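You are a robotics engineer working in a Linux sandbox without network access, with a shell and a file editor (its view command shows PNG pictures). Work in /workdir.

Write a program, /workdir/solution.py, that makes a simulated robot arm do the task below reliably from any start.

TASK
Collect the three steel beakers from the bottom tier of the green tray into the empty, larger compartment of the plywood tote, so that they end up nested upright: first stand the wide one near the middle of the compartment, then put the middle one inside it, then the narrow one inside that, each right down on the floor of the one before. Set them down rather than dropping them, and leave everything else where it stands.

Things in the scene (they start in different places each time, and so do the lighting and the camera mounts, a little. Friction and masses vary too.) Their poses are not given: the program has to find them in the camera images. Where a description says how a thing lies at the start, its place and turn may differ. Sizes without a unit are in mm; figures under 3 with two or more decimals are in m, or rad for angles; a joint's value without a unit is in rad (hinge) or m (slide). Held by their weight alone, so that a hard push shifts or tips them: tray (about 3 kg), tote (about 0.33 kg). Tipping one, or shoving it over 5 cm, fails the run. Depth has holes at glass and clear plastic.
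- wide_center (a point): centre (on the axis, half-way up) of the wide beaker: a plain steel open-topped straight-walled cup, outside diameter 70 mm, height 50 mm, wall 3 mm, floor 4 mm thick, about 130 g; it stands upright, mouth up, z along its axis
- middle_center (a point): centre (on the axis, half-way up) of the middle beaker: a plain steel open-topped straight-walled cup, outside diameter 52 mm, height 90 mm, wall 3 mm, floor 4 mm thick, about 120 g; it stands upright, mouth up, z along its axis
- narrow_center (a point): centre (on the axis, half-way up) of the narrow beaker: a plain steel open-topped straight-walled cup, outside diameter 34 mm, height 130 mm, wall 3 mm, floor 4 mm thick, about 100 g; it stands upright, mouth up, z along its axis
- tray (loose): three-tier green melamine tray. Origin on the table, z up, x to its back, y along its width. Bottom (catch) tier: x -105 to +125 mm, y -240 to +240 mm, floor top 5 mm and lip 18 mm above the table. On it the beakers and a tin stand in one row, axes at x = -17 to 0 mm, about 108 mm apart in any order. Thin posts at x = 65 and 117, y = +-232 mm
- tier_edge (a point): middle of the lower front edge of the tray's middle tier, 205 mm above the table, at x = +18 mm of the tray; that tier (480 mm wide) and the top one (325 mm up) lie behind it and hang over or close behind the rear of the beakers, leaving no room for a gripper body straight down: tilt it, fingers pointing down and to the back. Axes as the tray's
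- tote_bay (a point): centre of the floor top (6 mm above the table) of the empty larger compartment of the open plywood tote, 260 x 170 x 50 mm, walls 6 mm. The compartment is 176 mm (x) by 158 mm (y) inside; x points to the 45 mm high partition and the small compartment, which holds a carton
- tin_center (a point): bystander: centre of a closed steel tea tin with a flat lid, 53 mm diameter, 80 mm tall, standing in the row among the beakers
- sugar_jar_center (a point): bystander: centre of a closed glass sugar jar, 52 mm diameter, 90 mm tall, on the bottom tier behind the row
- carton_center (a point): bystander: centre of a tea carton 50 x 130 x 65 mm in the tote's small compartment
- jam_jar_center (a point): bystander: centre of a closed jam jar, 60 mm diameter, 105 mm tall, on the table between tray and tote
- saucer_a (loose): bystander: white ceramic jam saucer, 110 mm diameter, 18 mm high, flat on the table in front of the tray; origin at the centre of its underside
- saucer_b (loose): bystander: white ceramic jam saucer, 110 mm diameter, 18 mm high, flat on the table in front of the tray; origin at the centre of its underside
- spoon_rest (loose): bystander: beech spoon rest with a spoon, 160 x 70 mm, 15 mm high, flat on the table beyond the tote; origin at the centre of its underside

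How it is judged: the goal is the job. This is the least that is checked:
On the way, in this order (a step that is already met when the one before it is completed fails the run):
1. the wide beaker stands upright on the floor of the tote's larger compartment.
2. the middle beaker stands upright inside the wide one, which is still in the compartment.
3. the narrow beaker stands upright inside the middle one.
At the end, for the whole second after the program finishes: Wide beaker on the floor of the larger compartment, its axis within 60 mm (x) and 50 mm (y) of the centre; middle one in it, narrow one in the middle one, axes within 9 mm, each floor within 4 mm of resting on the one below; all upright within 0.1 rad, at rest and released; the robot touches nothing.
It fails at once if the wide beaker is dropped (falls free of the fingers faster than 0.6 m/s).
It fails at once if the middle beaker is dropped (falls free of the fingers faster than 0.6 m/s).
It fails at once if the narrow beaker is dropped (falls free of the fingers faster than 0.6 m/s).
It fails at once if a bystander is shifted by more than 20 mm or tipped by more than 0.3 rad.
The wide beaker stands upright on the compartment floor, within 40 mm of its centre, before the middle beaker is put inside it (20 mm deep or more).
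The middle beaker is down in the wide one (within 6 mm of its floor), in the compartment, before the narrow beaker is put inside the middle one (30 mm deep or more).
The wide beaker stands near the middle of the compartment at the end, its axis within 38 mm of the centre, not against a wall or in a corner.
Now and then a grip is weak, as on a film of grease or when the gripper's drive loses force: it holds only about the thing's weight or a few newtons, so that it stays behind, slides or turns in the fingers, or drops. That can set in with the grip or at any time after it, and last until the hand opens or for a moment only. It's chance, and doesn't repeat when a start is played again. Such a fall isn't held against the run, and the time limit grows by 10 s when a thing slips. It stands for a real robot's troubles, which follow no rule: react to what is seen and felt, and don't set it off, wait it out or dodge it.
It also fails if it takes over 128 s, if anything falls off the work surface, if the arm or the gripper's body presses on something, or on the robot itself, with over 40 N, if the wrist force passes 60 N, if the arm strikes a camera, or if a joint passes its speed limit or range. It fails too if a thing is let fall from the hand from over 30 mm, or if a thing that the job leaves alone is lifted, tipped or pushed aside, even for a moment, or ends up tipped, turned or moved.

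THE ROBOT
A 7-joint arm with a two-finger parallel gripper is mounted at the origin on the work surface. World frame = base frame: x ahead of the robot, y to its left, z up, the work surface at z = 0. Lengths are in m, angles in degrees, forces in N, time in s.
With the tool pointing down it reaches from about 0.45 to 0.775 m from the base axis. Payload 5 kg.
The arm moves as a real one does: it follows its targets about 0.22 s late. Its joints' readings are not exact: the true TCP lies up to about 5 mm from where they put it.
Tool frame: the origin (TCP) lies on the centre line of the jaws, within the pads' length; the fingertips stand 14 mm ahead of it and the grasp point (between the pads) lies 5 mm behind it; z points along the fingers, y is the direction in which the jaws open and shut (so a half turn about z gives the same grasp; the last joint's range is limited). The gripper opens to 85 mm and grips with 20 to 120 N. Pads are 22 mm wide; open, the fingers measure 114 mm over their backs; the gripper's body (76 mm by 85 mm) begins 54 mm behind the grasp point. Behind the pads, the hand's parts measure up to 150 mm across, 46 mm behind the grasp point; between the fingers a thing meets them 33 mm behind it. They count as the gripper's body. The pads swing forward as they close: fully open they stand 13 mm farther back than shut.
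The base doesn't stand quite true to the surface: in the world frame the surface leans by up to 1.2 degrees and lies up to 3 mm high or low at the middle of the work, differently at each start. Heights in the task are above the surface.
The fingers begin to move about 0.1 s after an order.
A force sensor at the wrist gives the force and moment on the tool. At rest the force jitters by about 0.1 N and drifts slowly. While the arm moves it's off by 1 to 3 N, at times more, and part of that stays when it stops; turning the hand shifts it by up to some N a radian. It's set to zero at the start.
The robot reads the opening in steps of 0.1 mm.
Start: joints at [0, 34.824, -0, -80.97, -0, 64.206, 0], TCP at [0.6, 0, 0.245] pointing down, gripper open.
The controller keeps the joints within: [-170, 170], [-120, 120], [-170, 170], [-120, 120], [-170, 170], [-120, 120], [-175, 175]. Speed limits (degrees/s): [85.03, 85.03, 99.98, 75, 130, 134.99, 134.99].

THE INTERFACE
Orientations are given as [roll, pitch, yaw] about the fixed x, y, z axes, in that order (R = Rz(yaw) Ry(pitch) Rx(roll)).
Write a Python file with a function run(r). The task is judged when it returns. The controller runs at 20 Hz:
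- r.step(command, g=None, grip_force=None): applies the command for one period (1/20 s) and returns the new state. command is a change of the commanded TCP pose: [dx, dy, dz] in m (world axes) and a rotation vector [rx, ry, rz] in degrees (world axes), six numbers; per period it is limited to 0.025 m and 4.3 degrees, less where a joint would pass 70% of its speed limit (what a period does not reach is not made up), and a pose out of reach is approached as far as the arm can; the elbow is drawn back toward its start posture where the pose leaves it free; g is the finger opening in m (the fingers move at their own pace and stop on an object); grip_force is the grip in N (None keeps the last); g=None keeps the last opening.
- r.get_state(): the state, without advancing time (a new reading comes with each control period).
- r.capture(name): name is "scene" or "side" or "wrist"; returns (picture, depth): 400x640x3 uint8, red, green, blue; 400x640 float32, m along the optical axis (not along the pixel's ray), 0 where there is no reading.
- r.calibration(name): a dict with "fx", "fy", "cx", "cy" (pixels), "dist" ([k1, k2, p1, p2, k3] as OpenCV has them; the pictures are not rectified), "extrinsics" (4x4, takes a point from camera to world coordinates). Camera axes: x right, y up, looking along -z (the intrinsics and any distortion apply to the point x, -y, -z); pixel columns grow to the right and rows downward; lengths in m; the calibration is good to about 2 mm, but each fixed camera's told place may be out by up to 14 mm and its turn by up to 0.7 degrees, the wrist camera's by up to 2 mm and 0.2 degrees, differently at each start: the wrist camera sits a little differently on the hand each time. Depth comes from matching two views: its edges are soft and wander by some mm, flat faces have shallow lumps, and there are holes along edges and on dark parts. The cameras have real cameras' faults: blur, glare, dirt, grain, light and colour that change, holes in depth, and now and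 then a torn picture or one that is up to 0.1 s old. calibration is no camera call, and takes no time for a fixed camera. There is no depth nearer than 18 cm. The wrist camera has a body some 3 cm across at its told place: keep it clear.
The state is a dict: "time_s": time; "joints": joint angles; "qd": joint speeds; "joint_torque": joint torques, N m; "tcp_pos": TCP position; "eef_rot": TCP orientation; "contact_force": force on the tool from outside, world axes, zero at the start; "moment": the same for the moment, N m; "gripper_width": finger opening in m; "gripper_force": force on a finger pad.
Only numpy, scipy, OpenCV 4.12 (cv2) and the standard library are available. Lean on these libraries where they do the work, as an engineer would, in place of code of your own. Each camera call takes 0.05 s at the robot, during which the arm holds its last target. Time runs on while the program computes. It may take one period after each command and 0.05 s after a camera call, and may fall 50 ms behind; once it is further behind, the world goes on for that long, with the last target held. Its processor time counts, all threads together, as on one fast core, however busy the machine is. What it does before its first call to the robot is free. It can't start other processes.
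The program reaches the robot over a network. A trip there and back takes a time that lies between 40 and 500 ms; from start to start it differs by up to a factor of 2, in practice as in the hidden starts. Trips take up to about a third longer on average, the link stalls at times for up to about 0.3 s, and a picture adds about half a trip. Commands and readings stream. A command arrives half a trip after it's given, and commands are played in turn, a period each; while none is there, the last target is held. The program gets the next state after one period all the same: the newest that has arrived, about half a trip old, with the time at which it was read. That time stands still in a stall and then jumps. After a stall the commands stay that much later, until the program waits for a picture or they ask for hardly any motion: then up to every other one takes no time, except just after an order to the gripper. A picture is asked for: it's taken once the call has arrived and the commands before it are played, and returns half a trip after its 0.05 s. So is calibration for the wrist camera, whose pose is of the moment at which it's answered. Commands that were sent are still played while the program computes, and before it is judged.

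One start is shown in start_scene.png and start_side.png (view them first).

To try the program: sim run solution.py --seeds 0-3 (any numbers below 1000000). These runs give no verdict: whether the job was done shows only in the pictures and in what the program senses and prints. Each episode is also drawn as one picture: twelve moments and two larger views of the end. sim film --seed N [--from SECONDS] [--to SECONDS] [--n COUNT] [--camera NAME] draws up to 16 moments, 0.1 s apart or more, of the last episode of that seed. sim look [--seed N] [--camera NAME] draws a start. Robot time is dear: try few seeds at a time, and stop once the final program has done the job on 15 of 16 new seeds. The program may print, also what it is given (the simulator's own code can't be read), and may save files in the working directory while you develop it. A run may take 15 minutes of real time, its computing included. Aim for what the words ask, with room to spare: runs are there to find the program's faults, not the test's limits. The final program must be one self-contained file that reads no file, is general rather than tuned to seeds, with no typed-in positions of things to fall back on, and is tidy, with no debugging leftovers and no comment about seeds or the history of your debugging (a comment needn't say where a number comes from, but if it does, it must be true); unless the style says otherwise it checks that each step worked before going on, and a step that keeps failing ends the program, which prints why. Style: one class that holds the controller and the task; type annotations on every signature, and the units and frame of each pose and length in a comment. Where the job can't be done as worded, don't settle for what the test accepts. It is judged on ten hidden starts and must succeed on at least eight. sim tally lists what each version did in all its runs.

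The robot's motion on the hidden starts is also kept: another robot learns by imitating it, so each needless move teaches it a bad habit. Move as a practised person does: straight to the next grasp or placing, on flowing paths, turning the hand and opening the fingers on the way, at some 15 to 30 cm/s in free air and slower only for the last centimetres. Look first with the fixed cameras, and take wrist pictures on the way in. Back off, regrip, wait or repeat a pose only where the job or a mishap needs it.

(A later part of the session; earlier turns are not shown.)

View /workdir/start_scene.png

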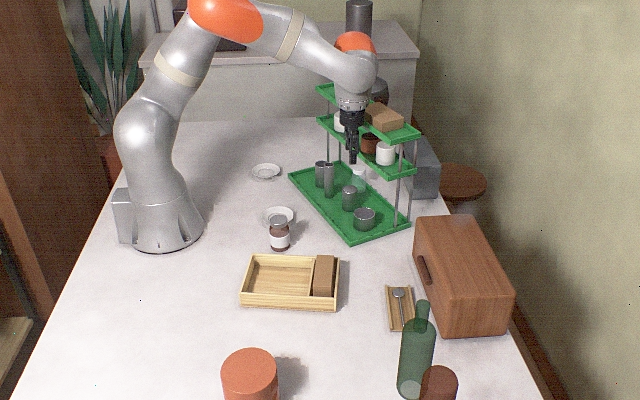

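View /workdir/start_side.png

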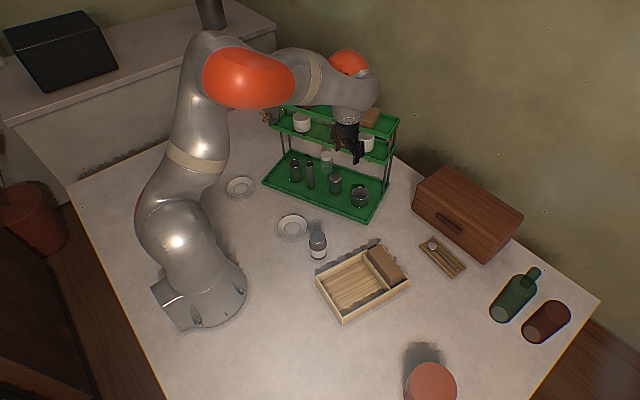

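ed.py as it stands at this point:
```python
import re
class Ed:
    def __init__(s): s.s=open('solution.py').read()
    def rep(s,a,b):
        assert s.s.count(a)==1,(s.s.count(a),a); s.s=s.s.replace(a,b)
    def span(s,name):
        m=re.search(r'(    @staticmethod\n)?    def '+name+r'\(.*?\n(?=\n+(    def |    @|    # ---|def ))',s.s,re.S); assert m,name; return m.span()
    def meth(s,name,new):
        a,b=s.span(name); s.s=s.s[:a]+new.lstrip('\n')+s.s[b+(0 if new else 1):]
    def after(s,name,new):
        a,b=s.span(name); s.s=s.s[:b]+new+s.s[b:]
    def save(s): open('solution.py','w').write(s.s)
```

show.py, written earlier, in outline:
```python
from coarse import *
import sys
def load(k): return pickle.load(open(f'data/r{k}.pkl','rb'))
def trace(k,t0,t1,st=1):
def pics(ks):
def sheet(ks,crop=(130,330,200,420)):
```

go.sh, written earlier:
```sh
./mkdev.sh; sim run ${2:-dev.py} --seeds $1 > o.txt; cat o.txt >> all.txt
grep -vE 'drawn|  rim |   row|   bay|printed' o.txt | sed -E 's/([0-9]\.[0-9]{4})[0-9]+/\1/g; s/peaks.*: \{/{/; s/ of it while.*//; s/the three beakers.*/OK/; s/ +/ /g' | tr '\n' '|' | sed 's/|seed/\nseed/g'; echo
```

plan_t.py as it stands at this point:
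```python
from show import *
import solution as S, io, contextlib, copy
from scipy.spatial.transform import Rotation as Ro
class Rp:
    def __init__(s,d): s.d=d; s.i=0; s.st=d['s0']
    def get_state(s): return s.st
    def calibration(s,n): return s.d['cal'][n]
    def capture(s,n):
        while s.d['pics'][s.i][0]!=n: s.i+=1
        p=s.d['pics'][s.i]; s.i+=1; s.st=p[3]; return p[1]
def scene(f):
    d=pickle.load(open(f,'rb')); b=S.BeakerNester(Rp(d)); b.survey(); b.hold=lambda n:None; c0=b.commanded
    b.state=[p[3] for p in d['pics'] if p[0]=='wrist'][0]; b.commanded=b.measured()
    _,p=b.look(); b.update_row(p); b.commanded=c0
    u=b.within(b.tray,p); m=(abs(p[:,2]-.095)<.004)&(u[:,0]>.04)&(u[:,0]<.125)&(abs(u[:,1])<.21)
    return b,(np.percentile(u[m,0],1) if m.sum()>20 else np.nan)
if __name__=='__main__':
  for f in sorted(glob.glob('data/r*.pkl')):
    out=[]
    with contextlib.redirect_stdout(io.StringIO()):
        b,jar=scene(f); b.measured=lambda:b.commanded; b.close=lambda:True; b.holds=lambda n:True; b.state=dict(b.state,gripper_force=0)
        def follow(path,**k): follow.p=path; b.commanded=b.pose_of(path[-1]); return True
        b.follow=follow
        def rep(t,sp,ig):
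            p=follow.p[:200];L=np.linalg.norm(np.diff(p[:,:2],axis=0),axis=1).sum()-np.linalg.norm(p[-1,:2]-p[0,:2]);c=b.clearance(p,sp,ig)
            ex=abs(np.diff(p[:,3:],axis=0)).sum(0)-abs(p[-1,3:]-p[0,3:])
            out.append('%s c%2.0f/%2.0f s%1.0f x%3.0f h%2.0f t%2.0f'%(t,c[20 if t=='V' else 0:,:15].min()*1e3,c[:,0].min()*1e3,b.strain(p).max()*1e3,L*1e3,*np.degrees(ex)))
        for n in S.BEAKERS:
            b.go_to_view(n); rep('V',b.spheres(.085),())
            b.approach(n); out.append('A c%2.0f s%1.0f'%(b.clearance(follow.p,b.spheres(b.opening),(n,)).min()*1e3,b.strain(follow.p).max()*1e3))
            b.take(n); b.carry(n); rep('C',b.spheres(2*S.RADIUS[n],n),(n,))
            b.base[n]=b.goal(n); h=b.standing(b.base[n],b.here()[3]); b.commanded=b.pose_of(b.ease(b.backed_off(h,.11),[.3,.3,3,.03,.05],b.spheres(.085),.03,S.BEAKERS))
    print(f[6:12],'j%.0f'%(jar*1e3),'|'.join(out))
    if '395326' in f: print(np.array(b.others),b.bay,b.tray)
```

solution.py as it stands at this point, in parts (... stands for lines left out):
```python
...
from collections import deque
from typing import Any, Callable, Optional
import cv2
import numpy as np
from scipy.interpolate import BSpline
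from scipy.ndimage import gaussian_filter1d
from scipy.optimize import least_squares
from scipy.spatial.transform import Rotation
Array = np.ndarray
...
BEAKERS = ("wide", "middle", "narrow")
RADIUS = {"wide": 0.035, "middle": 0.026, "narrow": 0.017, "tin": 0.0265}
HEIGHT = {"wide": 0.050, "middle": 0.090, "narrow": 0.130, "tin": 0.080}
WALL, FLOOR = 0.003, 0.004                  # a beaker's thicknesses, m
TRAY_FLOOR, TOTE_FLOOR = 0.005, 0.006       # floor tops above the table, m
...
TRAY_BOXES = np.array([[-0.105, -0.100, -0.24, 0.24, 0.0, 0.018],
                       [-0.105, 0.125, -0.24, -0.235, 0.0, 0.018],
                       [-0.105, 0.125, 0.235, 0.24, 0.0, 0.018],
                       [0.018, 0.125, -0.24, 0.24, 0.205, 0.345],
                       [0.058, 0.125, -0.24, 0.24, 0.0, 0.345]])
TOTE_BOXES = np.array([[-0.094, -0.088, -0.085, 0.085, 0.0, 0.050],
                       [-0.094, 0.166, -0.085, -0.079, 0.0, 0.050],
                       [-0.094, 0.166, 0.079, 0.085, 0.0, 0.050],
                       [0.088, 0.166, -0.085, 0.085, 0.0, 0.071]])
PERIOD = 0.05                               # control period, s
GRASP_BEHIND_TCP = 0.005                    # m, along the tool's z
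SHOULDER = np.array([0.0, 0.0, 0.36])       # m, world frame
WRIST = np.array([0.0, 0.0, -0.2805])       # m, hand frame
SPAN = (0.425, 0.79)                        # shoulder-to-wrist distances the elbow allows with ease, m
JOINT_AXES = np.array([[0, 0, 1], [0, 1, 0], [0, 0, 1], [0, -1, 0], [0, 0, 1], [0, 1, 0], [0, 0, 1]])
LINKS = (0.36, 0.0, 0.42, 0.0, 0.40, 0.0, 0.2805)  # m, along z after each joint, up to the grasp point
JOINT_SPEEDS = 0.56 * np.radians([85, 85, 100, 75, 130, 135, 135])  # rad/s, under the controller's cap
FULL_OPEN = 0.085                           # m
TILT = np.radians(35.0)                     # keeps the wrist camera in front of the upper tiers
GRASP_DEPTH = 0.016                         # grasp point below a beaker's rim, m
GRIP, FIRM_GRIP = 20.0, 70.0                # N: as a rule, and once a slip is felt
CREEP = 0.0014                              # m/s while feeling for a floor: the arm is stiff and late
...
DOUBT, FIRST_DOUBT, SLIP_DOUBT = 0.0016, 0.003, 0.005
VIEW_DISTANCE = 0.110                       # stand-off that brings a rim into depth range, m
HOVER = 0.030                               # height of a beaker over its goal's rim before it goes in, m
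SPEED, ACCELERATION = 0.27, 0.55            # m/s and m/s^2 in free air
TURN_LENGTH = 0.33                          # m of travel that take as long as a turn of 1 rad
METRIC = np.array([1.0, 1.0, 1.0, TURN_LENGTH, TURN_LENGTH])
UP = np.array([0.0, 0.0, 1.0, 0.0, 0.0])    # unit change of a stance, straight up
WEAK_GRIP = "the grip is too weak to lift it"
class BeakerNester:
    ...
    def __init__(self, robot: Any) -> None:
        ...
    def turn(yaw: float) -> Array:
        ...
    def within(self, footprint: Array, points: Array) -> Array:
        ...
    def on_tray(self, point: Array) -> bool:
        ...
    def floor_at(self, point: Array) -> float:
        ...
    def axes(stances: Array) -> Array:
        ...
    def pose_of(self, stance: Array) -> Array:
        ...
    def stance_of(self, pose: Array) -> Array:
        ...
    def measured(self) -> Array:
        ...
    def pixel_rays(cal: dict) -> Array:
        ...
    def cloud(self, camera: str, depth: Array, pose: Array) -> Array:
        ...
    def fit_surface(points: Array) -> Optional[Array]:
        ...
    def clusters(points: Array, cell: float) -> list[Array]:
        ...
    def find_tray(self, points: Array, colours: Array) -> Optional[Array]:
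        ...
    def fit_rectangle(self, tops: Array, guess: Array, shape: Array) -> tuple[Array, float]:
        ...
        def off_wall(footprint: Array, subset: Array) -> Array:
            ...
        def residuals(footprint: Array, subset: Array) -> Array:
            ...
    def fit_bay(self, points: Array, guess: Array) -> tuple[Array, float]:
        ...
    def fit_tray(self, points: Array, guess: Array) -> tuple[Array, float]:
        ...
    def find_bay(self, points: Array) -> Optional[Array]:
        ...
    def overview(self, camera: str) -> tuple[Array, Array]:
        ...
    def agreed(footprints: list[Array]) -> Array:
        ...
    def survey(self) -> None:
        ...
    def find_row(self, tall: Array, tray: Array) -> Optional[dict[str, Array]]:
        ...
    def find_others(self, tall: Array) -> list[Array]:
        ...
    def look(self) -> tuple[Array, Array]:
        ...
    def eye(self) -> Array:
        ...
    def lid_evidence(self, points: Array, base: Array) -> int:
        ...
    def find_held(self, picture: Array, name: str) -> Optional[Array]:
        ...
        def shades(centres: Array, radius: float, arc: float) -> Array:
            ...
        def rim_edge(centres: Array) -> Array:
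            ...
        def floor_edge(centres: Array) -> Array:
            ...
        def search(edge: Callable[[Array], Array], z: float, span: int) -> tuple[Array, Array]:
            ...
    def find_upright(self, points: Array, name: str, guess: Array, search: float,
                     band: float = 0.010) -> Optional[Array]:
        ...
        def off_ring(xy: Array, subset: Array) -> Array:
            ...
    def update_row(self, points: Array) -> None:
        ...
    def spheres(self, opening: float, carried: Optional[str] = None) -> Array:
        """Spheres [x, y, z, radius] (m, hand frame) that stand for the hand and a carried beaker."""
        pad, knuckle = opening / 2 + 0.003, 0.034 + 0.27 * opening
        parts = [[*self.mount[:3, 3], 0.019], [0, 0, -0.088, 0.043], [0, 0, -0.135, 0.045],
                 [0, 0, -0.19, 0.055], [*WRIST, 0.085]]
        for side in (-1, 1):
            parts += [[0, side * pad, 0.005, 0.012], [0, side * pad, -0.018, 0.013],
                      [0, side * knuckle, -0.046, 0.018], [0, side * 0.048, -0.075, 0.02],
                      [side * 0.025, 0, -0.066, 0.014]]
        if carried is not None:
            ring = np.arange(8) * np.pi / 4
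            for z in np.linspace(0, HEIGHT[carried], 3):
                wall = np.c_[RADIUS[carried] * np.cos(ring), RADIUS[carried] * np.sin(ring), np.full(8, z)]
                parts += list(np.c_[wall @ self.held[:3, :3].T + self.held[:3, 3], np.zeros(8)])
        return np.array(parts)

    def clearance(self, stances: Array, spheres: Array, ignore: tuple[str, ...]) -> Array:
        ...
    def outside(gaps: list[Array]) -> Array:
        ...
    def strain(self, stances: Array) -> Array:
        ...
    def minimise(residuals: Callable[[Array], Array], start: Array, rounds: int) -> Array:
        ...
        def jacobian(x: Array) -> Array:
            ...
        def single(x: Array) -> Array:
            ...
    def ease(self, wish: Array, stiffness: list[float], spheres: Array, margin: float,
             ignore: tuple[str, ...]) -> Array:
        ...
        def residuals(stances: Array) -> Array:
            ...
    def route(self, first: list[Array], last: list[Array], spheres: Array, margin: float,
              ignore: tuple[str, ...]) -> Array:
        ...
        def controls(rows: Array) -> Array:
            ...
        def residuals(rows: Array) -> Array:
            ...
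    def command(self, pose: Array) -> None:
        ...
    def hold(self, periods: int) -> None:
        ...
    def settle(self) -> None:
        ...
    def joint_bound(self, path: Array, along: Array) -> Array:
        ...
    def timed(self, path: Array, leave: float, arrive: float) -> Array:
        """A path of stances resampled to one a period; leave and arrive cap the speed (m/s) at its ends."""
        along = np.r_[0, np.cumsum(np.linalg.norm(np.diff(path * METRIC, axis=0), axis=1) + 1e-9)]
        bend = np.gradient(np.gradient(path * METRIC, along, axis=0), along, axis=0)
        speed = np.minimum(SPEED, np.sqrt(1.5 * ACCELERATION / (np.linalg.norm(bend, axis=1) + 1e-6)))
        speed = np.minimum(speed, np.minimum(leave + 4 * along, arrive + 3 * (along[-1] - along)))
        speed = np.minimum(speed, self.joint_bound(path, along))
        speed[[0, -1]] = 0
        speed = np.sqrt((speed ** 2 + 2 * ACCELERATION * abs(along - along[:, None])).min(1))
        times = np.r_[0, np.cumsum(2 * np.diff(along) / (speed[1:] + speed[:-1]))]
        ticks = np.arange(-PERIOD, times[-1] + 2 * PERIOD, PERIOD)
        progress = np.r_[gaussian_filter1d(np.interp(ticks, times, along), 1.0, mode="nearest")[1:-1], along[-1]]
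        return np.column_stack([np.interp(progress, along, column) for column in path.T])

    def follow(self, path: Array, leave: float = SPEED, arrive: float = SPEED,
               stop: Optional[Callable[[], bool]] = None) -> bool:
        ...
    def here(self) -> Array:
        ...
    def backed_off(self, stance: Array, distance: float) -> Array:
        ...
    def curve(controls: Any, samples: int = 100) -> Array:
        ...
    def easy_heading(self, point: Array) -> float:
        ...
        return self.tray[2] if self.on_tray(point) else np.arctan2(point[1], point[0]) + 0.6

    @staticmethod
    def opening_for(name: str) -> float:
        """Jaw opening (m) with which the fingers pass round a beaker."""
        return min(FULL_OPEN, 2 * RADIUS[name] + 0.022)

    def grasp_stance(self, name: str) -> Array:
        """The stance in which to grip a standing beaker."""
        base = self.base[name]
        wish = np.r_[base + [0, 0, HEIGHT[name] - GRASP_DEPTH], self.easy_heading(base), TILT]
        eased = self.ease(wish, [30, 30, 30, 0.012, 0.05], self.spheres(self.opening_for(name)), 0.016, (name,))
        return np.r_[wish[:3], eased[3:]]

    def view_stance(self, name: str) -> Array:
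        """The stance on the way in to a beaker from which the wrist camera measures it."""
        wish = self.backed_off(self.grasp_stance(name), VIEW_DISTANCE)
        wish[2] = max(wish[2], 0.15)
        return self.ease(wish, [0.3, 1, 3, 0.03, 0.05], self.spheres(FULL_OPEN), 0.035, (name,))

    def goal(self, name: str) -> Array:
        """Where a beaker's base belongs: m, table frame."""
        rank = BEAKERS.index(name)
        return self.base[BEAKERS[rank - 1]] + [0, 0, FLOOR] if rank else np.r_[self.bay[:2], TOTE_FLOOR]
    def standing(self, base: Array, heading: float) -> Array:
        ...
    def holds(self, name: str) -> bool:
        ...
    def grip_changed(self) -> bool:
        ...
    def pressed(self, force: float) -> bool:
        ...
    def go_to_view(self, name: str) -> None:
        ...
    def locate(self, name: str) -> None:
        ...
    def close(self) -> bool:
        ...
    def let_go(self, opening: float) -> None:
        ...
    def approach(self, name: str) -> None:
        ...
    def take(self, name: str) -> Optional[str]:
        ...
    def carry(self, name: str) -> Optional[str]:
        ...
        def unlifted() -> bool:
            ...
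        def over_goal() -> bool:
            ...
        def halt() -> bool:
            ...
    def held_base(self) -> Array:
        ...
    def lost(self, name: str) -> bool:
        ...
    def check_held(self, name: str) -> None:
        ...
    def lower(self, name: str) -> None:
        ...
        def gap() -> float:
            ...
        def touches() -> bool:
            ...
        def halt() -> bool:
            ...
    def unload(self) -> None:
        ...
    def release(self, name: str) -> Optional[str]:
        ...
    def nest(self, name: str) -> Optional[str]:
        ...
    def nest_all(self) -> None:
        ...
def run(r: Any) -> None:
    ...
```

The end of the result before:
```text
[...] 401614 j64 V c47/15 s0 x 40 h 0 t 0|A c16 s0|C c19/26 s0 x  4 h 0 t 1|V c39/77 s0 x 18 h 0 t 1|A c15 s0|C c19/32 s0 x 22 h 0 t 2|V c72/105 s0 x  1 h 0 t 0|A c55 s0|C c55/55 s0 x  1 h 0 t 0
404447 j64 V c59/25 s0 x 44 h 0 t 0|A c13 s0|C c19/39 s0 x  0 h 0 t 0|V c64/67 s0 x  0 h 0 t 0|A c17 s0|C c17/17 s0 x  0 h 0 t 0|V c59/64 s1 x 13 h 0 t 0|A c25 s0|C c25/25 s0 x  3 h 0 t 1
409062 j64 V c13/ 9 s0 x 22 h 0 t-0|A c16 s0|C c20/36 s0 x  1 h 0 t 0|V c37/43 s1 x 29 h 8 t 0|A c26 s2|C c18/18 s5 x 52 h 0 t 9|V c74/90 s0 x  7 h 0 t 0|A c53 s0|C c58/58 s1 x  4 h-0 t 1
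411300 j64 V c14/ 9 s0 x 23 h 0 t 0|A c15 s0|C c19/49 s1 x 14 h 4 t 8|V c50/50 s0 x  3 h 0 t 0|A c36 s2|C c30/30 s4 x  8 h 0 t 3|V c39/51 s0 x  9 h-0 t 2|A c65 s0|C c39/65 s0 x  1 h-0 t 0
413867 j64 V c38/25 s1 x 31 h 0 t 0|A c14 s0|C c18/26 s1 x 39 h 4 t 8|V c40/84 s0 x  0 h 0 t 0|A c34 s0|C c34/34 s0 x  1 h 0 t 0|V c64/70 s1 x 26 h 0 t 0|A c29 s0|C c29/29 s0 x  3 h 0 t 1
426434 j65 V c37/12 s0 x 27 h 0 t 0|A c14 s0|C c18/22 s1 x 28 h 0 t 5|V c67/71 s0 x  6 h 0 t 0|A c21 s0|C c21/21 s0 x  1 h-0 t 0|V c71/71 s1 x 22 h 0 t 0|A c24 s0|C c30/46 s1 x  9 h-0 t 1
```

```bash
cd /workdir; python3 - <<'E'
from ed import *
e=Ed()
e.meth('grasp_stance','''
    def grasp_stance(self, name: str) -> Array:
        """The stance in which to grip a standing beaker: turned and tilted for room at the grip and the lift."""
        base = self.base[name]
        wish = np.r_[base + [0, 0, HEIGHT[name] - GRASP_DEPTH], self.easy_heading(base), TILT]
        changes = np.radians([[0, 0, 0, heading, tilt] for heading in range(-42, 43, 3) for tilt in range(-10, 11, 2)])
        stances = wish + changes[:, None] + np.outer([0.0, 0.035, 0.07], UP)
        lack = np.maximum(0.015 - self.clearance(stances, self.spheres(self.opening_for(name)), (name,)), 0)
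        cost = (((changes * [0, 0, 0, 0.012, 0.035]) ** 2).sum(1) + lack.max((1, 2)) ** 2
                + 4 * self.strain(stances).max(1) ** 2)
        return wish + changes[cost.argmin()]
''')
e.rep("[*self.mount[:3, 3], 0.019]","[*self.mount[:3, 3], 0.022]")
e.save()
E
OMP_NUM_THREADS=1 python3 plan_t.py | grep -o -E '^[0-9]+|A c.. s[0-9]+|C c..... s[0-9]+' | paste - - - - - - -; bash go.sh 3,26,23,5
```

```text
364269	A c16 s0	C c19/47 s1	A c15 s1	C c19/45 s0	A c45 s0	C c45/45 s0
366761	A c14 s0	C c18/23 s1	A c45 s0	C c50/50 s0	A c41 s0	C c41/41 s0
372815	A c16 s0	C c20/42 s0	A c13 s0	C c23/32 s0	A c23 s0	C c23/23 s0
375992	A c 8 s0	C c10/10 s1	A c15 s0	C c17/17 s1	A c19 s0	C c19/19 s0
377213	A c16 s0	C c19/35 s0	A c34 s0	C c44/50 s0	A c49 s0	C c49/49 s0
377835	A c18 s1	C c23/40 s0	A c13 s0	C c21/29 s0	A c21 s0	C c21/21 s0
379183	A c14 s0	C c19/43 s0	A c33 s0	C c33/33 s0	A c49 s0	C c49/49 s0
379725	A c-3 s0	C c-3/ 1 s0	A c53 s1	C c44/48 s2	A c15 s0	C c15/15 s1
381888	A c 7 s0	C c10/47 s1	A c15 s0	C c20/46 s0	A c48 s0	C c48/48 s0
382659	A c23 s0	C c23/44 s0	A c23 s0	C c23/23 s0	A c25 s0	C c25/25 s0
388473	A c14 s1	C c18/34 s0	A c14 s0	C c23/41 s1	A c36 s0	C c36/36 s0
389885	A c13 s0	C c20/41 s1	A c41 s0	C c41/41 s0	A c48 s0	C c48/48 s1
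392040	A c15 s0	C c19/31 s0	A c39 s0	C c39/39 s0	A c22 s0	C c22/22 s0
393928	A c15 s0	C c19/27 s1	A c14 s0	C c18/50 s0	A c47 s0	C c47/47 s0
394663	A c16 s0	C c20/25 s0	A c13 s0	C c17/20 s1	A c39 s0	C c35/39 s0
395326	A c17 s0	C c23/31 s1	A c17 s0	C c26/43 s0	A c28 s0	C c28/28 s0
397072	A c16 s0	C c19/48 s1	A c42 s0	C c39/39 s1	A c27 s0	C c33/56 s0
397955	A c23 s0	C c23/45 s0	A c19 s0	C c29/40 s0	A c35 s0	C c35/35 s1
398061	A c23 s0	C c23/32 s0	A c18 s0	C c26/45 s0	A c44 s0	C c44/44 s0
398573	A c16 s0	C c19/43 s0	A c29 s0	C c33/33 s0	A c25 s0	C c27/27 s0
399096	A c15 s0	C c18/49 s1	A c11 s0	C c16/49 s0	A c57 s0	C c57/57 s0
399936	A c13 s0	C c20/45 s0	A c31 s0	C c31/31 s0	A c40 s0	C c46/46 s0
401614	A c16 s0	C c19/22 s0	A c14 s0	C c18/27 s0	A c52 s0	C c52/52 s0
404447	A c13 s0	C c19/36 s0	A c14 s0	C c14/14 s0	A c22 s0	C c22/22 s0
409062	A c15 s0	C c19/33 s0	A c18 s0	C c18/18 s1	A c53 s0	C c56/56 s1
411300	A c13 s0	C c18/46 s1	A c33 s1	C c31/31 s3	A c62 s0	C c39/62 s0
413867	A c14 s0	C c17/23 s1	A c31 s0	C c31/31 s0	A c26 s0	C c26/26 s0
426434	A c12 s0	C c17/19 s0	A c18 s0	C c18/18 s0	A c24 s0	C c30/41 s0
seed 3: ran (51.68 s, 0.63 s| {'wrist_N': 14.95, 'joint_speed': 0.67}| wide grasp [-18. 45.] -0.0032 4.25| touch 0.0025 True| placed [-0.003 -0.0003 0. ] [-0.0006 0.004 ] 0.675| middle grasp [-3. 35.] 0.0140 21.7083| touch 0.0012 True| placed [-0.0005 -0.0003 0. ] [-0.0025 0.0041] 0.725| narrow grasp [ 0. 37.] 0.0131 36.85| narrow beaker: a slip is felt| narrow beaker: the grip is too weak to lift it, gripping anew| touch -0.0015 True| placed [-0.0009 -0.0002 0. ] [-0.0025 0.0028] 0.675| OK| key 379725
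seed 26: ran (47.02 s, 0.79 s| {'wrist_N': 20.36, 'joint_speed': 0.56}| wide grasp [-9. 33.] 0.0127 3.275| touch 0.0009 True| placed [-0.0015 -0.0003 0. ] [-0.0017 0.0024] 0.725| middle grasp [ 0. 35.] 0.0141 19.0083| touch 0.0001 True| placed [-0.0005 0.0003 0. ] [-0.0021 0.0028] 0.7| narrow grasp [ 0. 35.] 0.015 34.3583| touch -0.0005 True| placed [-0.0007 -0.0007 0. ] [-0.0016 0.0015] 0.725| OK| key 395326
seed 23: ran (52.15 s, 0.75 s| {'wrist_N': 24.69, 'joint_speed': 0.64}| wide grasp [-24. 41.] 0.0084 4.6667| touch 0.0013 True| placed [-0.0007 -0.0004 0. ] [-0.0007 0.0025] 0.7| middle grasp [-6. 37.] 0.0146 24.2583| touch -6.4014e-05 True| placed [-0.0001 -0.0002 0. ] [-0.0012 0.0015] 0.7| narrow grasp [ 0. 35.] 0.0148 40.1083| touch 0.0003 True| placed [-0.0002 -0.0006 0. ] [-0.0021 0.001 ] 0.7| OK| key 375992
seed 5: ran (48.62 s, 0.62 s| {'wrist_N': 19.98, 'joint_speed': 0.58}| wide grasp [ 3. 35.] 0.015 4.2833| touch 0.0009 True| placed [-0.0012 -0.0007 0. ] [0.0001 0.0005] 0.7| middle grasp [ 0. 35.] 0.015 21.5833| touch -0.0007 True| placed [-0.0004 -0.0008 0. ] [-0.0017 0.0008] 0.7| narrow grasp [ 0. 35.] 0.015 36.85| touch -0.0002 True| placed [-0.0007 -0.0005 0. ] [-0.0022 0. ] 0.675| OK| key 392040|4 run|
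```

```bash
cd /workdir; python3 - <<'E'
from ed import *
e=Ed()
e.rep("pad, knuckle = opening / 2 + 0.003, 0.034 + 0.27 * opening","pad, swing = opening / 2 + 0.003, 0.013 * (1 - (opening / FULL_OPEN) ** 2)")
e.rep('''            parts += [[0, side * pad, 0.005, 0.012], [0, side * pad, -0.018, 0.013],
                      [0, side * knuckle, -0.046, 0.018], [0, side * 0.048, -0.075, 0.02],
                      [side * 0.025, 0, -0.066, 0.014]]
''','''            parts += [[x, side * (pad + y), z + swing, radius] for x, y, z, radius in FINGER]
            parts += [[0, side * 0.045, -0.078, 0.018], [side * 0.025, 0, -0.066, 0.014]]
''')
e.rep('''TILT = ''','''# Spheres [x, y, z, radius] for an open finger and its links: m, hand frame, y counted out from the pad.
FINGER = ((0, 0, -0.004, 0.012), (0, 0, -0.022, 0.013), (0.01, 0.003, -0.042, 0.011),
          (-0.01, 0.003, -0.042, 0.011), (0, 0.020, -0.046, 0.010), (0, 0.014, -0.060, 0.010))
TILT = ''')
e.save()
E
sed -i 's/:15\]/:21]/' plan_t.py; OMP_NUM_THREADS=1 python3 plan_t.py | grep -o -E '^[0-9]+|A c.. s[0-9]+|C c..... s[0-9]+' | paste - - - - - - - | grep -E '379725|381888|375992|399096'
cat > chk.py <<'E'
from show import *
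import os
fs=sorted(glob.glob('data/r*.pkl'),key=os.path.getmtime)[-int(sys.argv[1]):]
for f in fs:
    d=pickle.load(open(f,'rb'));L=d['log']
    F=np.array([s['contact_force'] for _,_,s in L]);G=np.array([s['gripper_force'] for _,_,s in L]);T=np.array([s['time_s'] for _,_,s in L]);P=np.array([s['tcp_pos'] for _,_,s in L]);Q=np.array([s['joints'] for _,_,s in L]);W=np.array([s['gripper_width'] for _,_,s in L])
    from scipy.ndimage import median_filter,binary_dilation,label
    held=G>5;free=~binary_dilation(held,iterations=4);D=np.linalg.norm(F-median_filter(F,(15,1)),axis=1)
    lab,n=label(held);o=[]
    for k in range(1,n+1):
        i=np.where(lab==k)[0];air=i[(np.linalg.norm(P[i]-P[i[0]],axis=1)>.004)&(np.linalg.norm(P[i]-P[i[-1]],axis=1)>.003)]
        if len(air)<20: continue
        rim=.044 if W[i[5]]>.06 else .046 if W[i[5]]>.04 else .086; j=i[P[i,2]>P[i[-1],2]+rim]
        o.append('%.1fN lat%.1f'%(D[air].max(),np.linalg.norm(P[j[-1],:2]-P[i[-1],:2])*1e3 if len(j) else -1))
    print(f[6:12],'free %.1fN pad %.1f'%(D[free].max(),G[free].max()),o,'q4 %.1f'%Q[:,3].min(),'qmax',abs(Q).max(0).round()[[0,2,4,5,6]])
E
python3 chk.py 20; grep -c RESYNC all.txt o1.txt
```

```text
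375992	A c11 s0	C c14/14 s1	A c14 s0	C c17/17 s1	A c19 s0	C c19/19 s1
379725	A c-2 s0	C c 3/43 s1	A c51 s0	C c45/49 s1	A c13 s0	C c13/13 s1
381888	A c 8 s0	C c13/47 s1	A c17 s0	C c25/46 s0	A c48 s0	C c48/48 s0
399096	A c16 s0	C c21/49 s1	A c13 s0	C c22/48 s0	A c57 s0	C c57/57 s0
366761 free 2.1N pad 0.0 ['1.4N lat1.0', '1.6N lat1.0', '1.7N lat1.3'] q4 -117.6 qmax [95. 52. 26. 64. 61.]
398573 free 1.8N pad 0.0 ['1.7N lat1.5', '1.7N lat0.5', '1.7N lat1.4'] q4 -117.7 qmax [100.  53.  73.  64. 113.]
372815 free 1.8N pad 0.0 ['1.6N lat1.3', '2.0N lat1.0', '1.7N lat1.5'] q4 -117.9 qmax [86. 53. 16. 64. 65.]
413867 free 2.0N pad 0.0 ['1.6N lat0.5', '1.6N lat0.5', '2.1N lat0.9'] q4 -118.0 qmax [101.  63.  24.  64. 106.]
388473 free 2.2N pad 0.0 ['2.0N lat1.2', '1.8N lat0.9', '2.1N lat1.1'] q4 -118.3 qmax [108.  58.  18.  64.  74.]
377213 free 2.5N pad 0.0 ['1.5N lat0.4', '1.7N lat0.8', '1.8N lat1.6'] q4 -117.7 qmax [89. 42. 18. 64. 64.]
411300 free 1.7N pad 0.0 ['1.8N lat1.4', '1.4N lat0.5', '1.7N lat0.6'] q4 -118.1 qmax [76. 47. 21. 64. 73.]
393928 free 1.8N pad 0.0 ['1.5N lat0.5', '1.3N lat1.0', '2.4N lat1.4'] q4 -118.1 qmax [114.  53.  78.  64. 136.]
377835 free 2.7N pad 0.0 ['1.6N lat1.1', '2.2N lat0.9', '1.7N lat1.8'] q4 -118.6 qmax [108.  57.  68.  64. 123.]
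397072 free 2.3N pad 0.0 ['2.6N lat0.3', '2.3N lat1.4', '1.8N lat1.9'] q4 -118.0 qmax [109.  60.  51.  64. 115.]
399096 free 2.1N pad 0.0 ['1.4N lat0.7', '1.7N lat1.5', '1.8N lat2.6'] q4 -118.0 qmax [108.  58.  49.  64. 128.]
398061 free 2.2N pad 2.4 ['1.6N lat0.9', '1.7N lat0.9', '2.1N lat1.5'] q4 -117.7 qmax [85. 50. 21. 64. 69.]
379183 free 2.2N pad 2.4 ['1.4N lat0.7', '1.6N lat1.6', '1.5N lat1.7'] q4 -117.8 qmax [97. 42. 24. 64. 71.]
401614 free 1.7N pad 0.0 ['2.6N lat1.1', '1.8N lat1.0', '3.1N lat1.5'] q4 -118.0 qmax [95. 50. 16. 64. 65.]
389885 free 2.5N pad 0.0 ['1.8N lat0.7', '1.6N lat0.7', '1.5N lat1.0'] q4 -117.8 qmax [105.  49.  26.  64.  66.]
382659 free 3.1N pad 0.0 ['1.4N lat1.4', '1.4N lat0.8', '2.0N lat1.0'] q4 -117.7 qmax [102.  51.  63.  64. 108.]
395326 free 2.4N pad 0.0 ['1.4N lat1.5', '1.3N lat0.7', '1.9N lat1.6'] q4 -117.9 qmax [ 96.  55.  47.  64. 113.]
392040 free 2.7N pad 0.0 ['1.6N lat0.7', '1.7N lat0.4', '1.8N lat1.0'] q4 -117.9 qmax [114.  54.  21.  64.  76.]
375992 free 1.8N pad 0.0 ['1.9N lat2.0', '1.8N lat0.6', '1.6N lat1.2'] q4 -117.8 qmax [116.  76.  45.  64. 118.]
379725 free 1.9N pad 0.0 ['1.5N lat0.6', '1.9N lat0.8', '1.7N lat1.3'] q4 -117.8 qmax [103.  56.  93.  64. 151.]
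all.txt:0
o1.txt:0
```

```bash
cd /workdir; python3 - <<'E'
from ed import *
e=Ed()
e.rep('''        speed = np.minimum(speed, np.minimum(leave + 4 * along, arrive + 3 * (along[-1] - along)))
        speed = np.minimum(speed, self.joint_bound(path, along))
''','''        ahead = along[-1] - along
        speed = np.min([speed, self.joint_bound(path, along), leave + 4 * along,
                        arrive + 3 * ahead, arrive + 0.06 + 0.9 * ahead], axis=0)
''')
e.save()
from plan_t import *
b,_=scene('data/r379725.pkl');g=b.grasp_stance('wide');print(np.degrees(g[3]-b.tray[2]),np.degrees(g[4]))
for u in (0,.035,.07): print((b.clearance(g+u*S.UP,b.spheres(.085),('wide',))*1e3).round())
E
sed -n '/def joint_bound/,$p' solution.py | sed -n '/--- task/,$p'
```

```text
   row 0.325 {'narrow': array([  2., 137.]), 'middle': array([-40., -35.]), 'tin': array([  -4., -161.]), 'wide': array([-6., 49.])}
-18.0 45.0
[ 48.  37.  53.  78. 124.  15.  11.  10.  14.  -2.   9.  20.  46.   7.   7.   8.  15.   0.  12.  23.  54.]
[ 41.  37.  59.  92. 128.  15.  11.  10.  14.  -2.   9.  20.  67.   7.   7.  14.  15.   6.  21.  35.  56.]
[ 41.  44.  70.  97. 128.  15.  11.  13.  14.   0.  15.  30.  67.  14.  23.  43.  34.  38.  50.  62.  47.]
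    # ---------------------------------------------------------------------- task

    def easy_heading(self, point: Array) -> float:
        """The heading (rad) that suits a point (m, table frame): square to the tray, else across the reach."""
        return self.tray[2] if self.on_tray(point) else np.arctan2(point[1], point[0]) + 0.6

    @staticmethod
    def opening_for(name: str) -> float:
        """Jaw opening (m) with which the fingers pass round a beaker."""
        return min(FULL_OPEN, 2 * RADIUS[name] + 0.022)

    def grasp_stance(self, name: str) -> Array:
        """The stance in which to grip a standing beaker: turned and tilted for room at the grip and the lift."""
        base = self.base[name]
        wish = np.r_[base + [0, 0, HEIGHT[name] - GRASP_DEPTH], self.easy_heading(base), TILT]
        changes = np.radians([[0, 0, 0, heading, tilt] for heading in range(-42, 43, 3) for tilt in range(-10, 11, 2)])
        stances = wish + changes[:, None] + np.outer([0.0, 0.035, 0.07], UP)
        lack = np.maximum(0.015 - self.clearance(stances, self.spheres(self.opening_for(name)), (name,)), 0)
        cost = (((changes * [0, 0, 0, 0.012, 0.035]) ** 2).sum(1) + lack.max((1, 2)) ** 2
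                + 4 * self.strain(stances).max(1) ** 2)
        return wish + changes[cost.argmin()]

    def view_stance(self, name: str) -> Array:
        """The stance on the way in to a beaker from which the wrist camera measures it."""
        wish = self.backed_off(self.grasp_stance(name), VIEW_DISTANCE)
        wish[2] = max(wish[2], 0.15)
        return self.ease(wish, [0.3, 1, 3, 0.03, 0.05], self.spheres(FULL_OPEN), 0.035, (name,))

    def goal(self, name: str) -> Array:
        """Where a beaker's base belongs: m, table frame."""
        rank = BEAKERS.index(name)
        return self.base[BEAKERS[rank - 1]] + [0, 0, FLOOR] if rank else np.r_[self.bay[:2], TOTE_FLOOR]

    def standing(self, base: Array, heading: float) -> Array:
        """The stance that has the gripped beaker upright at base (m, table frame)."""
        stance = np.r_[base, heading, np.arctan2(self.held[0, 2], -self.held[2, 2])]
        stance[:3] -= self.axes(stance) @ self.held[:3, 3]
        return stance

    def holds(self, name: str) -> bool:
        """Whether the jaws stand at a beaker's width."""
        return abs(self.state["gripper_width"] - 2 * RADIUS[name] + 0.001) < 0.006

    def grip_changed(self) -> bool:
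        """Whether the fingers feel otherwise than when the held pose was established."""
        width, force, load = (abs(self.state[key] - self.felt[key])
                              for key in ("gripper_width", "gripper_force", "contact_force"))
        return width > 0.0006 or force > 1.5 + 0.2 * load[2]     # the pad force also follows the load

    def pressed(self, force: float) -> bool:
        """Whether the upward force on the tool has just risen by force (N)."""
        return self.loads[-1] - np.median(self.loads) > force

    def go_to_view(self, name: str) -> None:
        """Take the empty hand to the view of a beaker, opening it on the way."""
        first = [self.here()]
        if abs(first[0][4]) < 0.1:
            # Pointing straight down, the hand may have its camera over the top tier.
            first.append(first[0] + np.r_[-0.04 * self.turn(self.tray[2])[:, 0], 0, 0, 0.15])
        if self.state["gripper_force"] > 0.5 and self.holds(name):
            self.let_go(self.opening_for(name))
            self.follow(self.curve([first[0], self.backed_off(first[0], 0.02) + 0.03 * UP]), leave=0.05)
            first = [self.here()]
        self.opening, self.grip = FULL_OPEN, GRIP
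        self.follow(self.route(first, [self.view_stance(name)], self.spheres(FULL_OPEN), 0.04, ()))

    def locate(self, name: str) -> None:
        """Measure a standing beaker from its view, following it there if it is not where expected."""
        aimed = np.full(3, np.inf)
        for search in (0.03, 0.08, 0.25, 0.25):
            if np.linalg.norm(self.base[name] - aimed) > 0.05:
                aimed = self.base[name].copy()
                self.go_to_view(name)
            _, points = self.look()
            self.update_row(points)
            found = self.find_upright(points, name, self.base[name], search)
            if found is not None:
                self.base[name] = np.r_[found[:2], self.floor_at(found)]
                if np.linalg.norm(found - aimed) <= 0.05:
                    return
        raise RuntimeError(f"the {name} beaker is not to be seen standing upright")

    def close(self) -> bool:
        """Shut the jaws, and tell whether they came to grip with the force asked."""
        self.opening, touching = 0.0, 0
        for _ in range(35):
            self.felt = self.state
            self.hold(1)
            touching += self.state["gripper_force"] > 0.5 and self.state["time_s"] > self.felt["time_s"]
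            if touching >= 3 and self.state["gripper_force"] > 0.7 * GRIP and not self.grip_changed():
                return True
            if touching >= 8:
                break
        return False

    def let_go(self, opening: float) -> None:
        """Open the jaws to opening (m), until the fingers are off what they held."""
        self.opening, self.grip = opening, GRIP
        self.hold(5)

    def approach(self, name: str) -> None:
        """Bring the open fingers round a beaker: lined up early, then along the clearest straight line."""
        here, grasp = self.here(), self.grasp_stance(name)
        self.opening = self.opening_for(name)
        hand = self.spheres(self.opening)
        back = np.r_[-self.turn(grasp[3])[:, 0], 0, 0, 0]
        height = max(here[2] - grasp[2], 0.08)
        direct = np.clip((here - grasp) @ back / height, 0.0, 0.7)
        slopes = np.r_[direct, np.linspace(0.0, 0.7, 8)]
        paths = np.array([self.curve([here] + [grasp + share * height * (UP + slope * back)
                                               for share in (0.75, 0.5, 0.25, 0.0)]) for slope in slopes])
        room = np.minimum(self.clearance(paths, hand, (name,)).min((1, 2)), 0.015) - self.strain(paths).max(1)
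        print(name, 'grasp', np.degrees(grasp[3:] - [self.tray[2], 0]).round(), room.max(), self.state['time_s'])
        self.follow(paths[(room - 0.005 * abs(slopes - direct)).argmax()], arrive=0.04)
        self.hold(1)

    def take(self, name: str) -> Optional[str]:
        """Grip the beaker between the fingers. Like the other steps, returns what went wrong, if anything."""
        firm = self.close()
        if not self.holds(name):
            return "the fingers did not close on it"
        if not firm:
            return WEAK_GRIP
        upright = np.eye(4)
        upright[:2, :2], upright[:3, 3] = self.turn(self.here()[3]), self.base[name]
        self.held = np.linalg.inv(self.measured()) @ self.table @ upright
        self.felt, self.slipped = self.state, False
        return None

    def carry(self, name: str) -> Optional[str]:
        """Bring the gripped beaker nearly down at its goal, or over it if there is cause to look first."""
        if self.table_at_tote is not None:
            self.table = self.table_at_tote
        rank, here, goal = BEAKERS.index(name), self.here(), self.goal(name)
        above = goal + [0, 0, HOVER + HEIGHT[BEAKERS[max(rank - 1, 0)]]]
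        heading = self.easy_heading(goal)
        for base in (goal, above):
            heading = self.ease(self.standing(base, heading), [30, 30, 30, 0.008, 30],
                                self.spheres(FULL_OPEN), 0.018, BEAKERS)[3]
        hover = self.standing(above, heading)
        path = self.route([here, here + 0.02 * UP, self.backed_off(here, 0.015) + 0.04 * UP],
                          [hover + 0.025 * UP, hover], self.spheres(2 * RADIUS[name], name), 0.035, (name,))
        if rank:
            path = np.vstack([path, np.linspace(hover, self.standing(goal, heading) + DOUBT * UP, 80)[1:]])

        def unlifted() -> bool:
            return np.linalg.norm(self.here()[:3] - here[:3]) < 0.008

        def over_goal() -> bool:
            return np.linalg.norm(self.here()[:2] - hover[:2]) < 0.001

        def halt() -> bool:
            return (self.lost(name) or (self.slipped and (unlifted() or over_goal()))
                    or (over_goal() and self.pressed(6.0)))

        self.follow(path, leave=0.03, arrive=0.015 if rank else SPEED, stop=halt)
        if unlifted():
            return WEAK_GRIP
        return None if self.holds(name) or over_goal() else "it slipped out of the fingers"

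    def held_base(self) -> Array:
        """Base of the gripped beaker: m, table frame."""
        return (np.linalg.inv(self.table) @ self.measured() @ self.held)[:3, 3]

    def lost(self, name: str) -> bool:
        """Watch the grip: track the beaker, grip harder if it slips, and tell whether it is gone."""
        if not self.holds(name):
            return True
        place = self.held_base()
        self.base[name] = np.r_[place[:2], self.floor_at(place)]
        if self.grip_changed() and not self.slipped:
            print(f"{name} beaker: a slip is felt")
            self.slipped, self.grip = True, FIRM_GRIP
        return False

    def check_held(self, name: str) -> None:
        """Look at the tote and, after a slip, at how the beaker now sits in the fingers."""
        self.hold(4 if self.slipped else 1)
        picture, points = self.look()
        gone = self.lost(name)
        self.felt = self.state
        bay, share = self.fit_bay(points, self.bay)
        if name == BEAKERS[0] and share >= 0.25:
            self.bay = bay
        seen = self.find_held(picture, name) if self.slipped and not gone else None
        if seen is not None:
            self.held = seen

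    def lower(self, name: str) -> None:
        """Lower the gripped beaker until it rests on the floor at its goal, or has left the fingers."""
        def gap() -> float:
            """Height (m) of the beaker over its goal."""
            return self.held_base()[2] - self.goal(name)[2]

        def touches() -> bool:
            return self.pressed(2.2 if gap() < SLIP_DOUBT else 4.0)

        def halt() -> bool:
            # A grip that is still weak yields at the floor; one that has caught again does not.
            caught = self.grip_changed() and self.state["gripper_force"] > 0.7 * GRIP
            return self.lost(name) or caught or self.pressed(6.0)

        lowest = self.goal(name)[2] + HEIGHT[name] - GRASP_DEPTH - 0.003    # of the grasp point, m
        for _ in range(6):
            if self.lost(name):
                return
            arrived = self.here()[2] < self.standing(self.goal(name), 0.0)[2] + DOUBT + 0.001
            if not arrived and not touches():
                self.check_held(name)
                here = self.here()
                near = self.standing(self.goal(name), here[3]) + (SLIP_DOUBT if self.slipped else FIRST_DOUBT) * UP
                height = max(here[2] - near[2], 0.0)
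                path = self.curve([here] + [near + share * height * UP for share in (0.95, 0.75, 0.0)])
                arrived = self.follow(path, arrive=0.015, stop=halt)
            while arrived and self.here()[2] > lowest and not (touches() or self.lost(name)):
                self.command(self.pose_of(self.here() - CREEP * PERIOD * UP))
            print('   touch', gap(), touches())
            if touches():
                on_rim = gap() > 0.035
                self.unload()
                if not on_rim:
                    return
                self.follow(self.curve([self.here(), self.here() + HOVER * UP]))
                self.slipped = True
            elif arrived:
                return
        raise RuntimeError(f"the {name} beaker does not come down on the floor at its goal")

    def unload(self) -> None:
        """Take the target, which runs ahead of the arm, back up to where contact was felt."""
        rise = self.stance_of(self.measured())[2] + 0.0003 - self.here()[2]
        steps = int(abs(rise) / 0.008) + 1
        for _ in range(steps):
            self.command(self.pose_of(self.here() + rise / steps * UP))

    def release(self, name: str) -> Optional[str]:
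        """Let go, draw back, and see that the beaker stands at its goal."""
        self.let_go(FULL_OPEN)
        here, goal = self.here(), self.goal(name)
        wish = self.backed_off(np.r_[goal + [0, 0, HEIGHT[name] - GRASP_DEPTH], here[3:]], VIEW_DISTANCE)
        view = self.ease(wish, [0.3, 0.3, 3, 0.03, 0.05], self.spheres(FULL_OPEN), 0.03, BEAKERS)
        self.follow(self.curve([here, here + (view[2] - here[2]) / 2 * UP, view]), leave=0.06)
        for search in (0.02, 0.06):
            _, points = self.look()
            found = self.find_upright(points, name, goal, search)
            if found is not None:
                break
        else:
            return "it does not stand at its goal"
        self.base[name], self.table_at_tote = found, self.table
        bay, share = self.fit_bay(points, self.bay)
        if share >= 0.5:
            self.bay = bay
        print('   placed', found - goal, self.within(self.bay, found), share)
        allowed = 0.025 if name == BEAKERS[0] else 0.012     # m
        return None if np.linalg.norm(found - self.goal(name)) < allowed else "it stands off its goal"

    def nest(self, name: str) -> Optional[str]:
        """One try at bringing a beaker to its goal."""
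        self.locate(name)
        self.approach(name)
        grasp, table = self.commanded, self.table
        trouble = self.take(name) or self.carry(name)
        if trouble == WEAK_GRIP:
            print(f"{name} beaker: {trouble}, gripping anew")
            self.opening, self.grip, self.table = self.opening_for(name), GRIP, table
            self.command(grasp)
            self.hold(11)
            trouble = self.take(name) or self.carry(name)
        if trouble:
            return trouble
        self.lower(name)
        return self.release(name)

    def nest_all(self) -> None:
        """Do the job; raises RuntimeError with the reason if a step keeps failing."""
        self.survey()
        for name in BEAKERS:
            for _ in range(4):
                trouble = self.nest(name)
                if trouble is None:
                    break
                print(f"{name} beaker: {trouble}")
            else:
                raise RuntimeError(f"the {name} beaker keeps failing: {trouble}")
        print("the three beakers stand nested in the tote")


def run(r: Any) -> None:
    try:
        BeakerNester(r).nest_all()
    except RuntimeError as error:
        print("stopped:", error)
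```

```bash
cd /workdir; cat o1.txt all.txt | grep '  row' | awk '{print $2}' | sort | uniq -c | tr '\n' ';'; echo; cat o1.txt all.txt | grep '  rim' | awk '{print substr($3,1,4)}' | sort | uniq -c| tr '\n' ';'; python3 -c "
from plan_t import *
d=load(379725);n,(im,dp),a,s,i=[p for p in d['pics'] if p[0]=='wrist'][0]
b,_=scene('data/r379725.pkl');b.state=s
cal=dict(d['cal']['wrist']);cal['extrinsics']=np.linalg.inv(b.table)@b.measured()@b.mount
P,ok=cloud((im,dp),cal);p=P[ok];t=p[abs(p[:,2]-.017)<.005];u=b.within(b.tray,t)
c=np.zeros((400,640,3),np.uint8);cv2.rectangle(c,(80,75),(560,305),(0,0,200))
for x,y in u: cv2.circle(c,(int(320-y*1e3),int(200-x*1e3)),0,(255,255,255))
cv2.imwrite('a.png',np.hstack([im[...,::-1],dv(dp,.15,.4),c]))"
```

View /workdir/a.png

```text
      1 0.325;      4 0.55;      2 0.575;      4 0.6;      3 0.625;      7 0.65;      1 0.675;      3 0.7;      7 0.725;      4 0.75;      9 0.775;      9 0.8;     10 0.825;      3 0.85;      1 0.875;      1 0.9;
      1 0.87;      1 0.91;      2 0.95;    131 1.0;   row 0.325 {'narrow': array([  2., 137.]), 'middle': array([-40., -35.]), 'tin': array([  -4., -161.]), 'wide': array([-6., 49.])}
```

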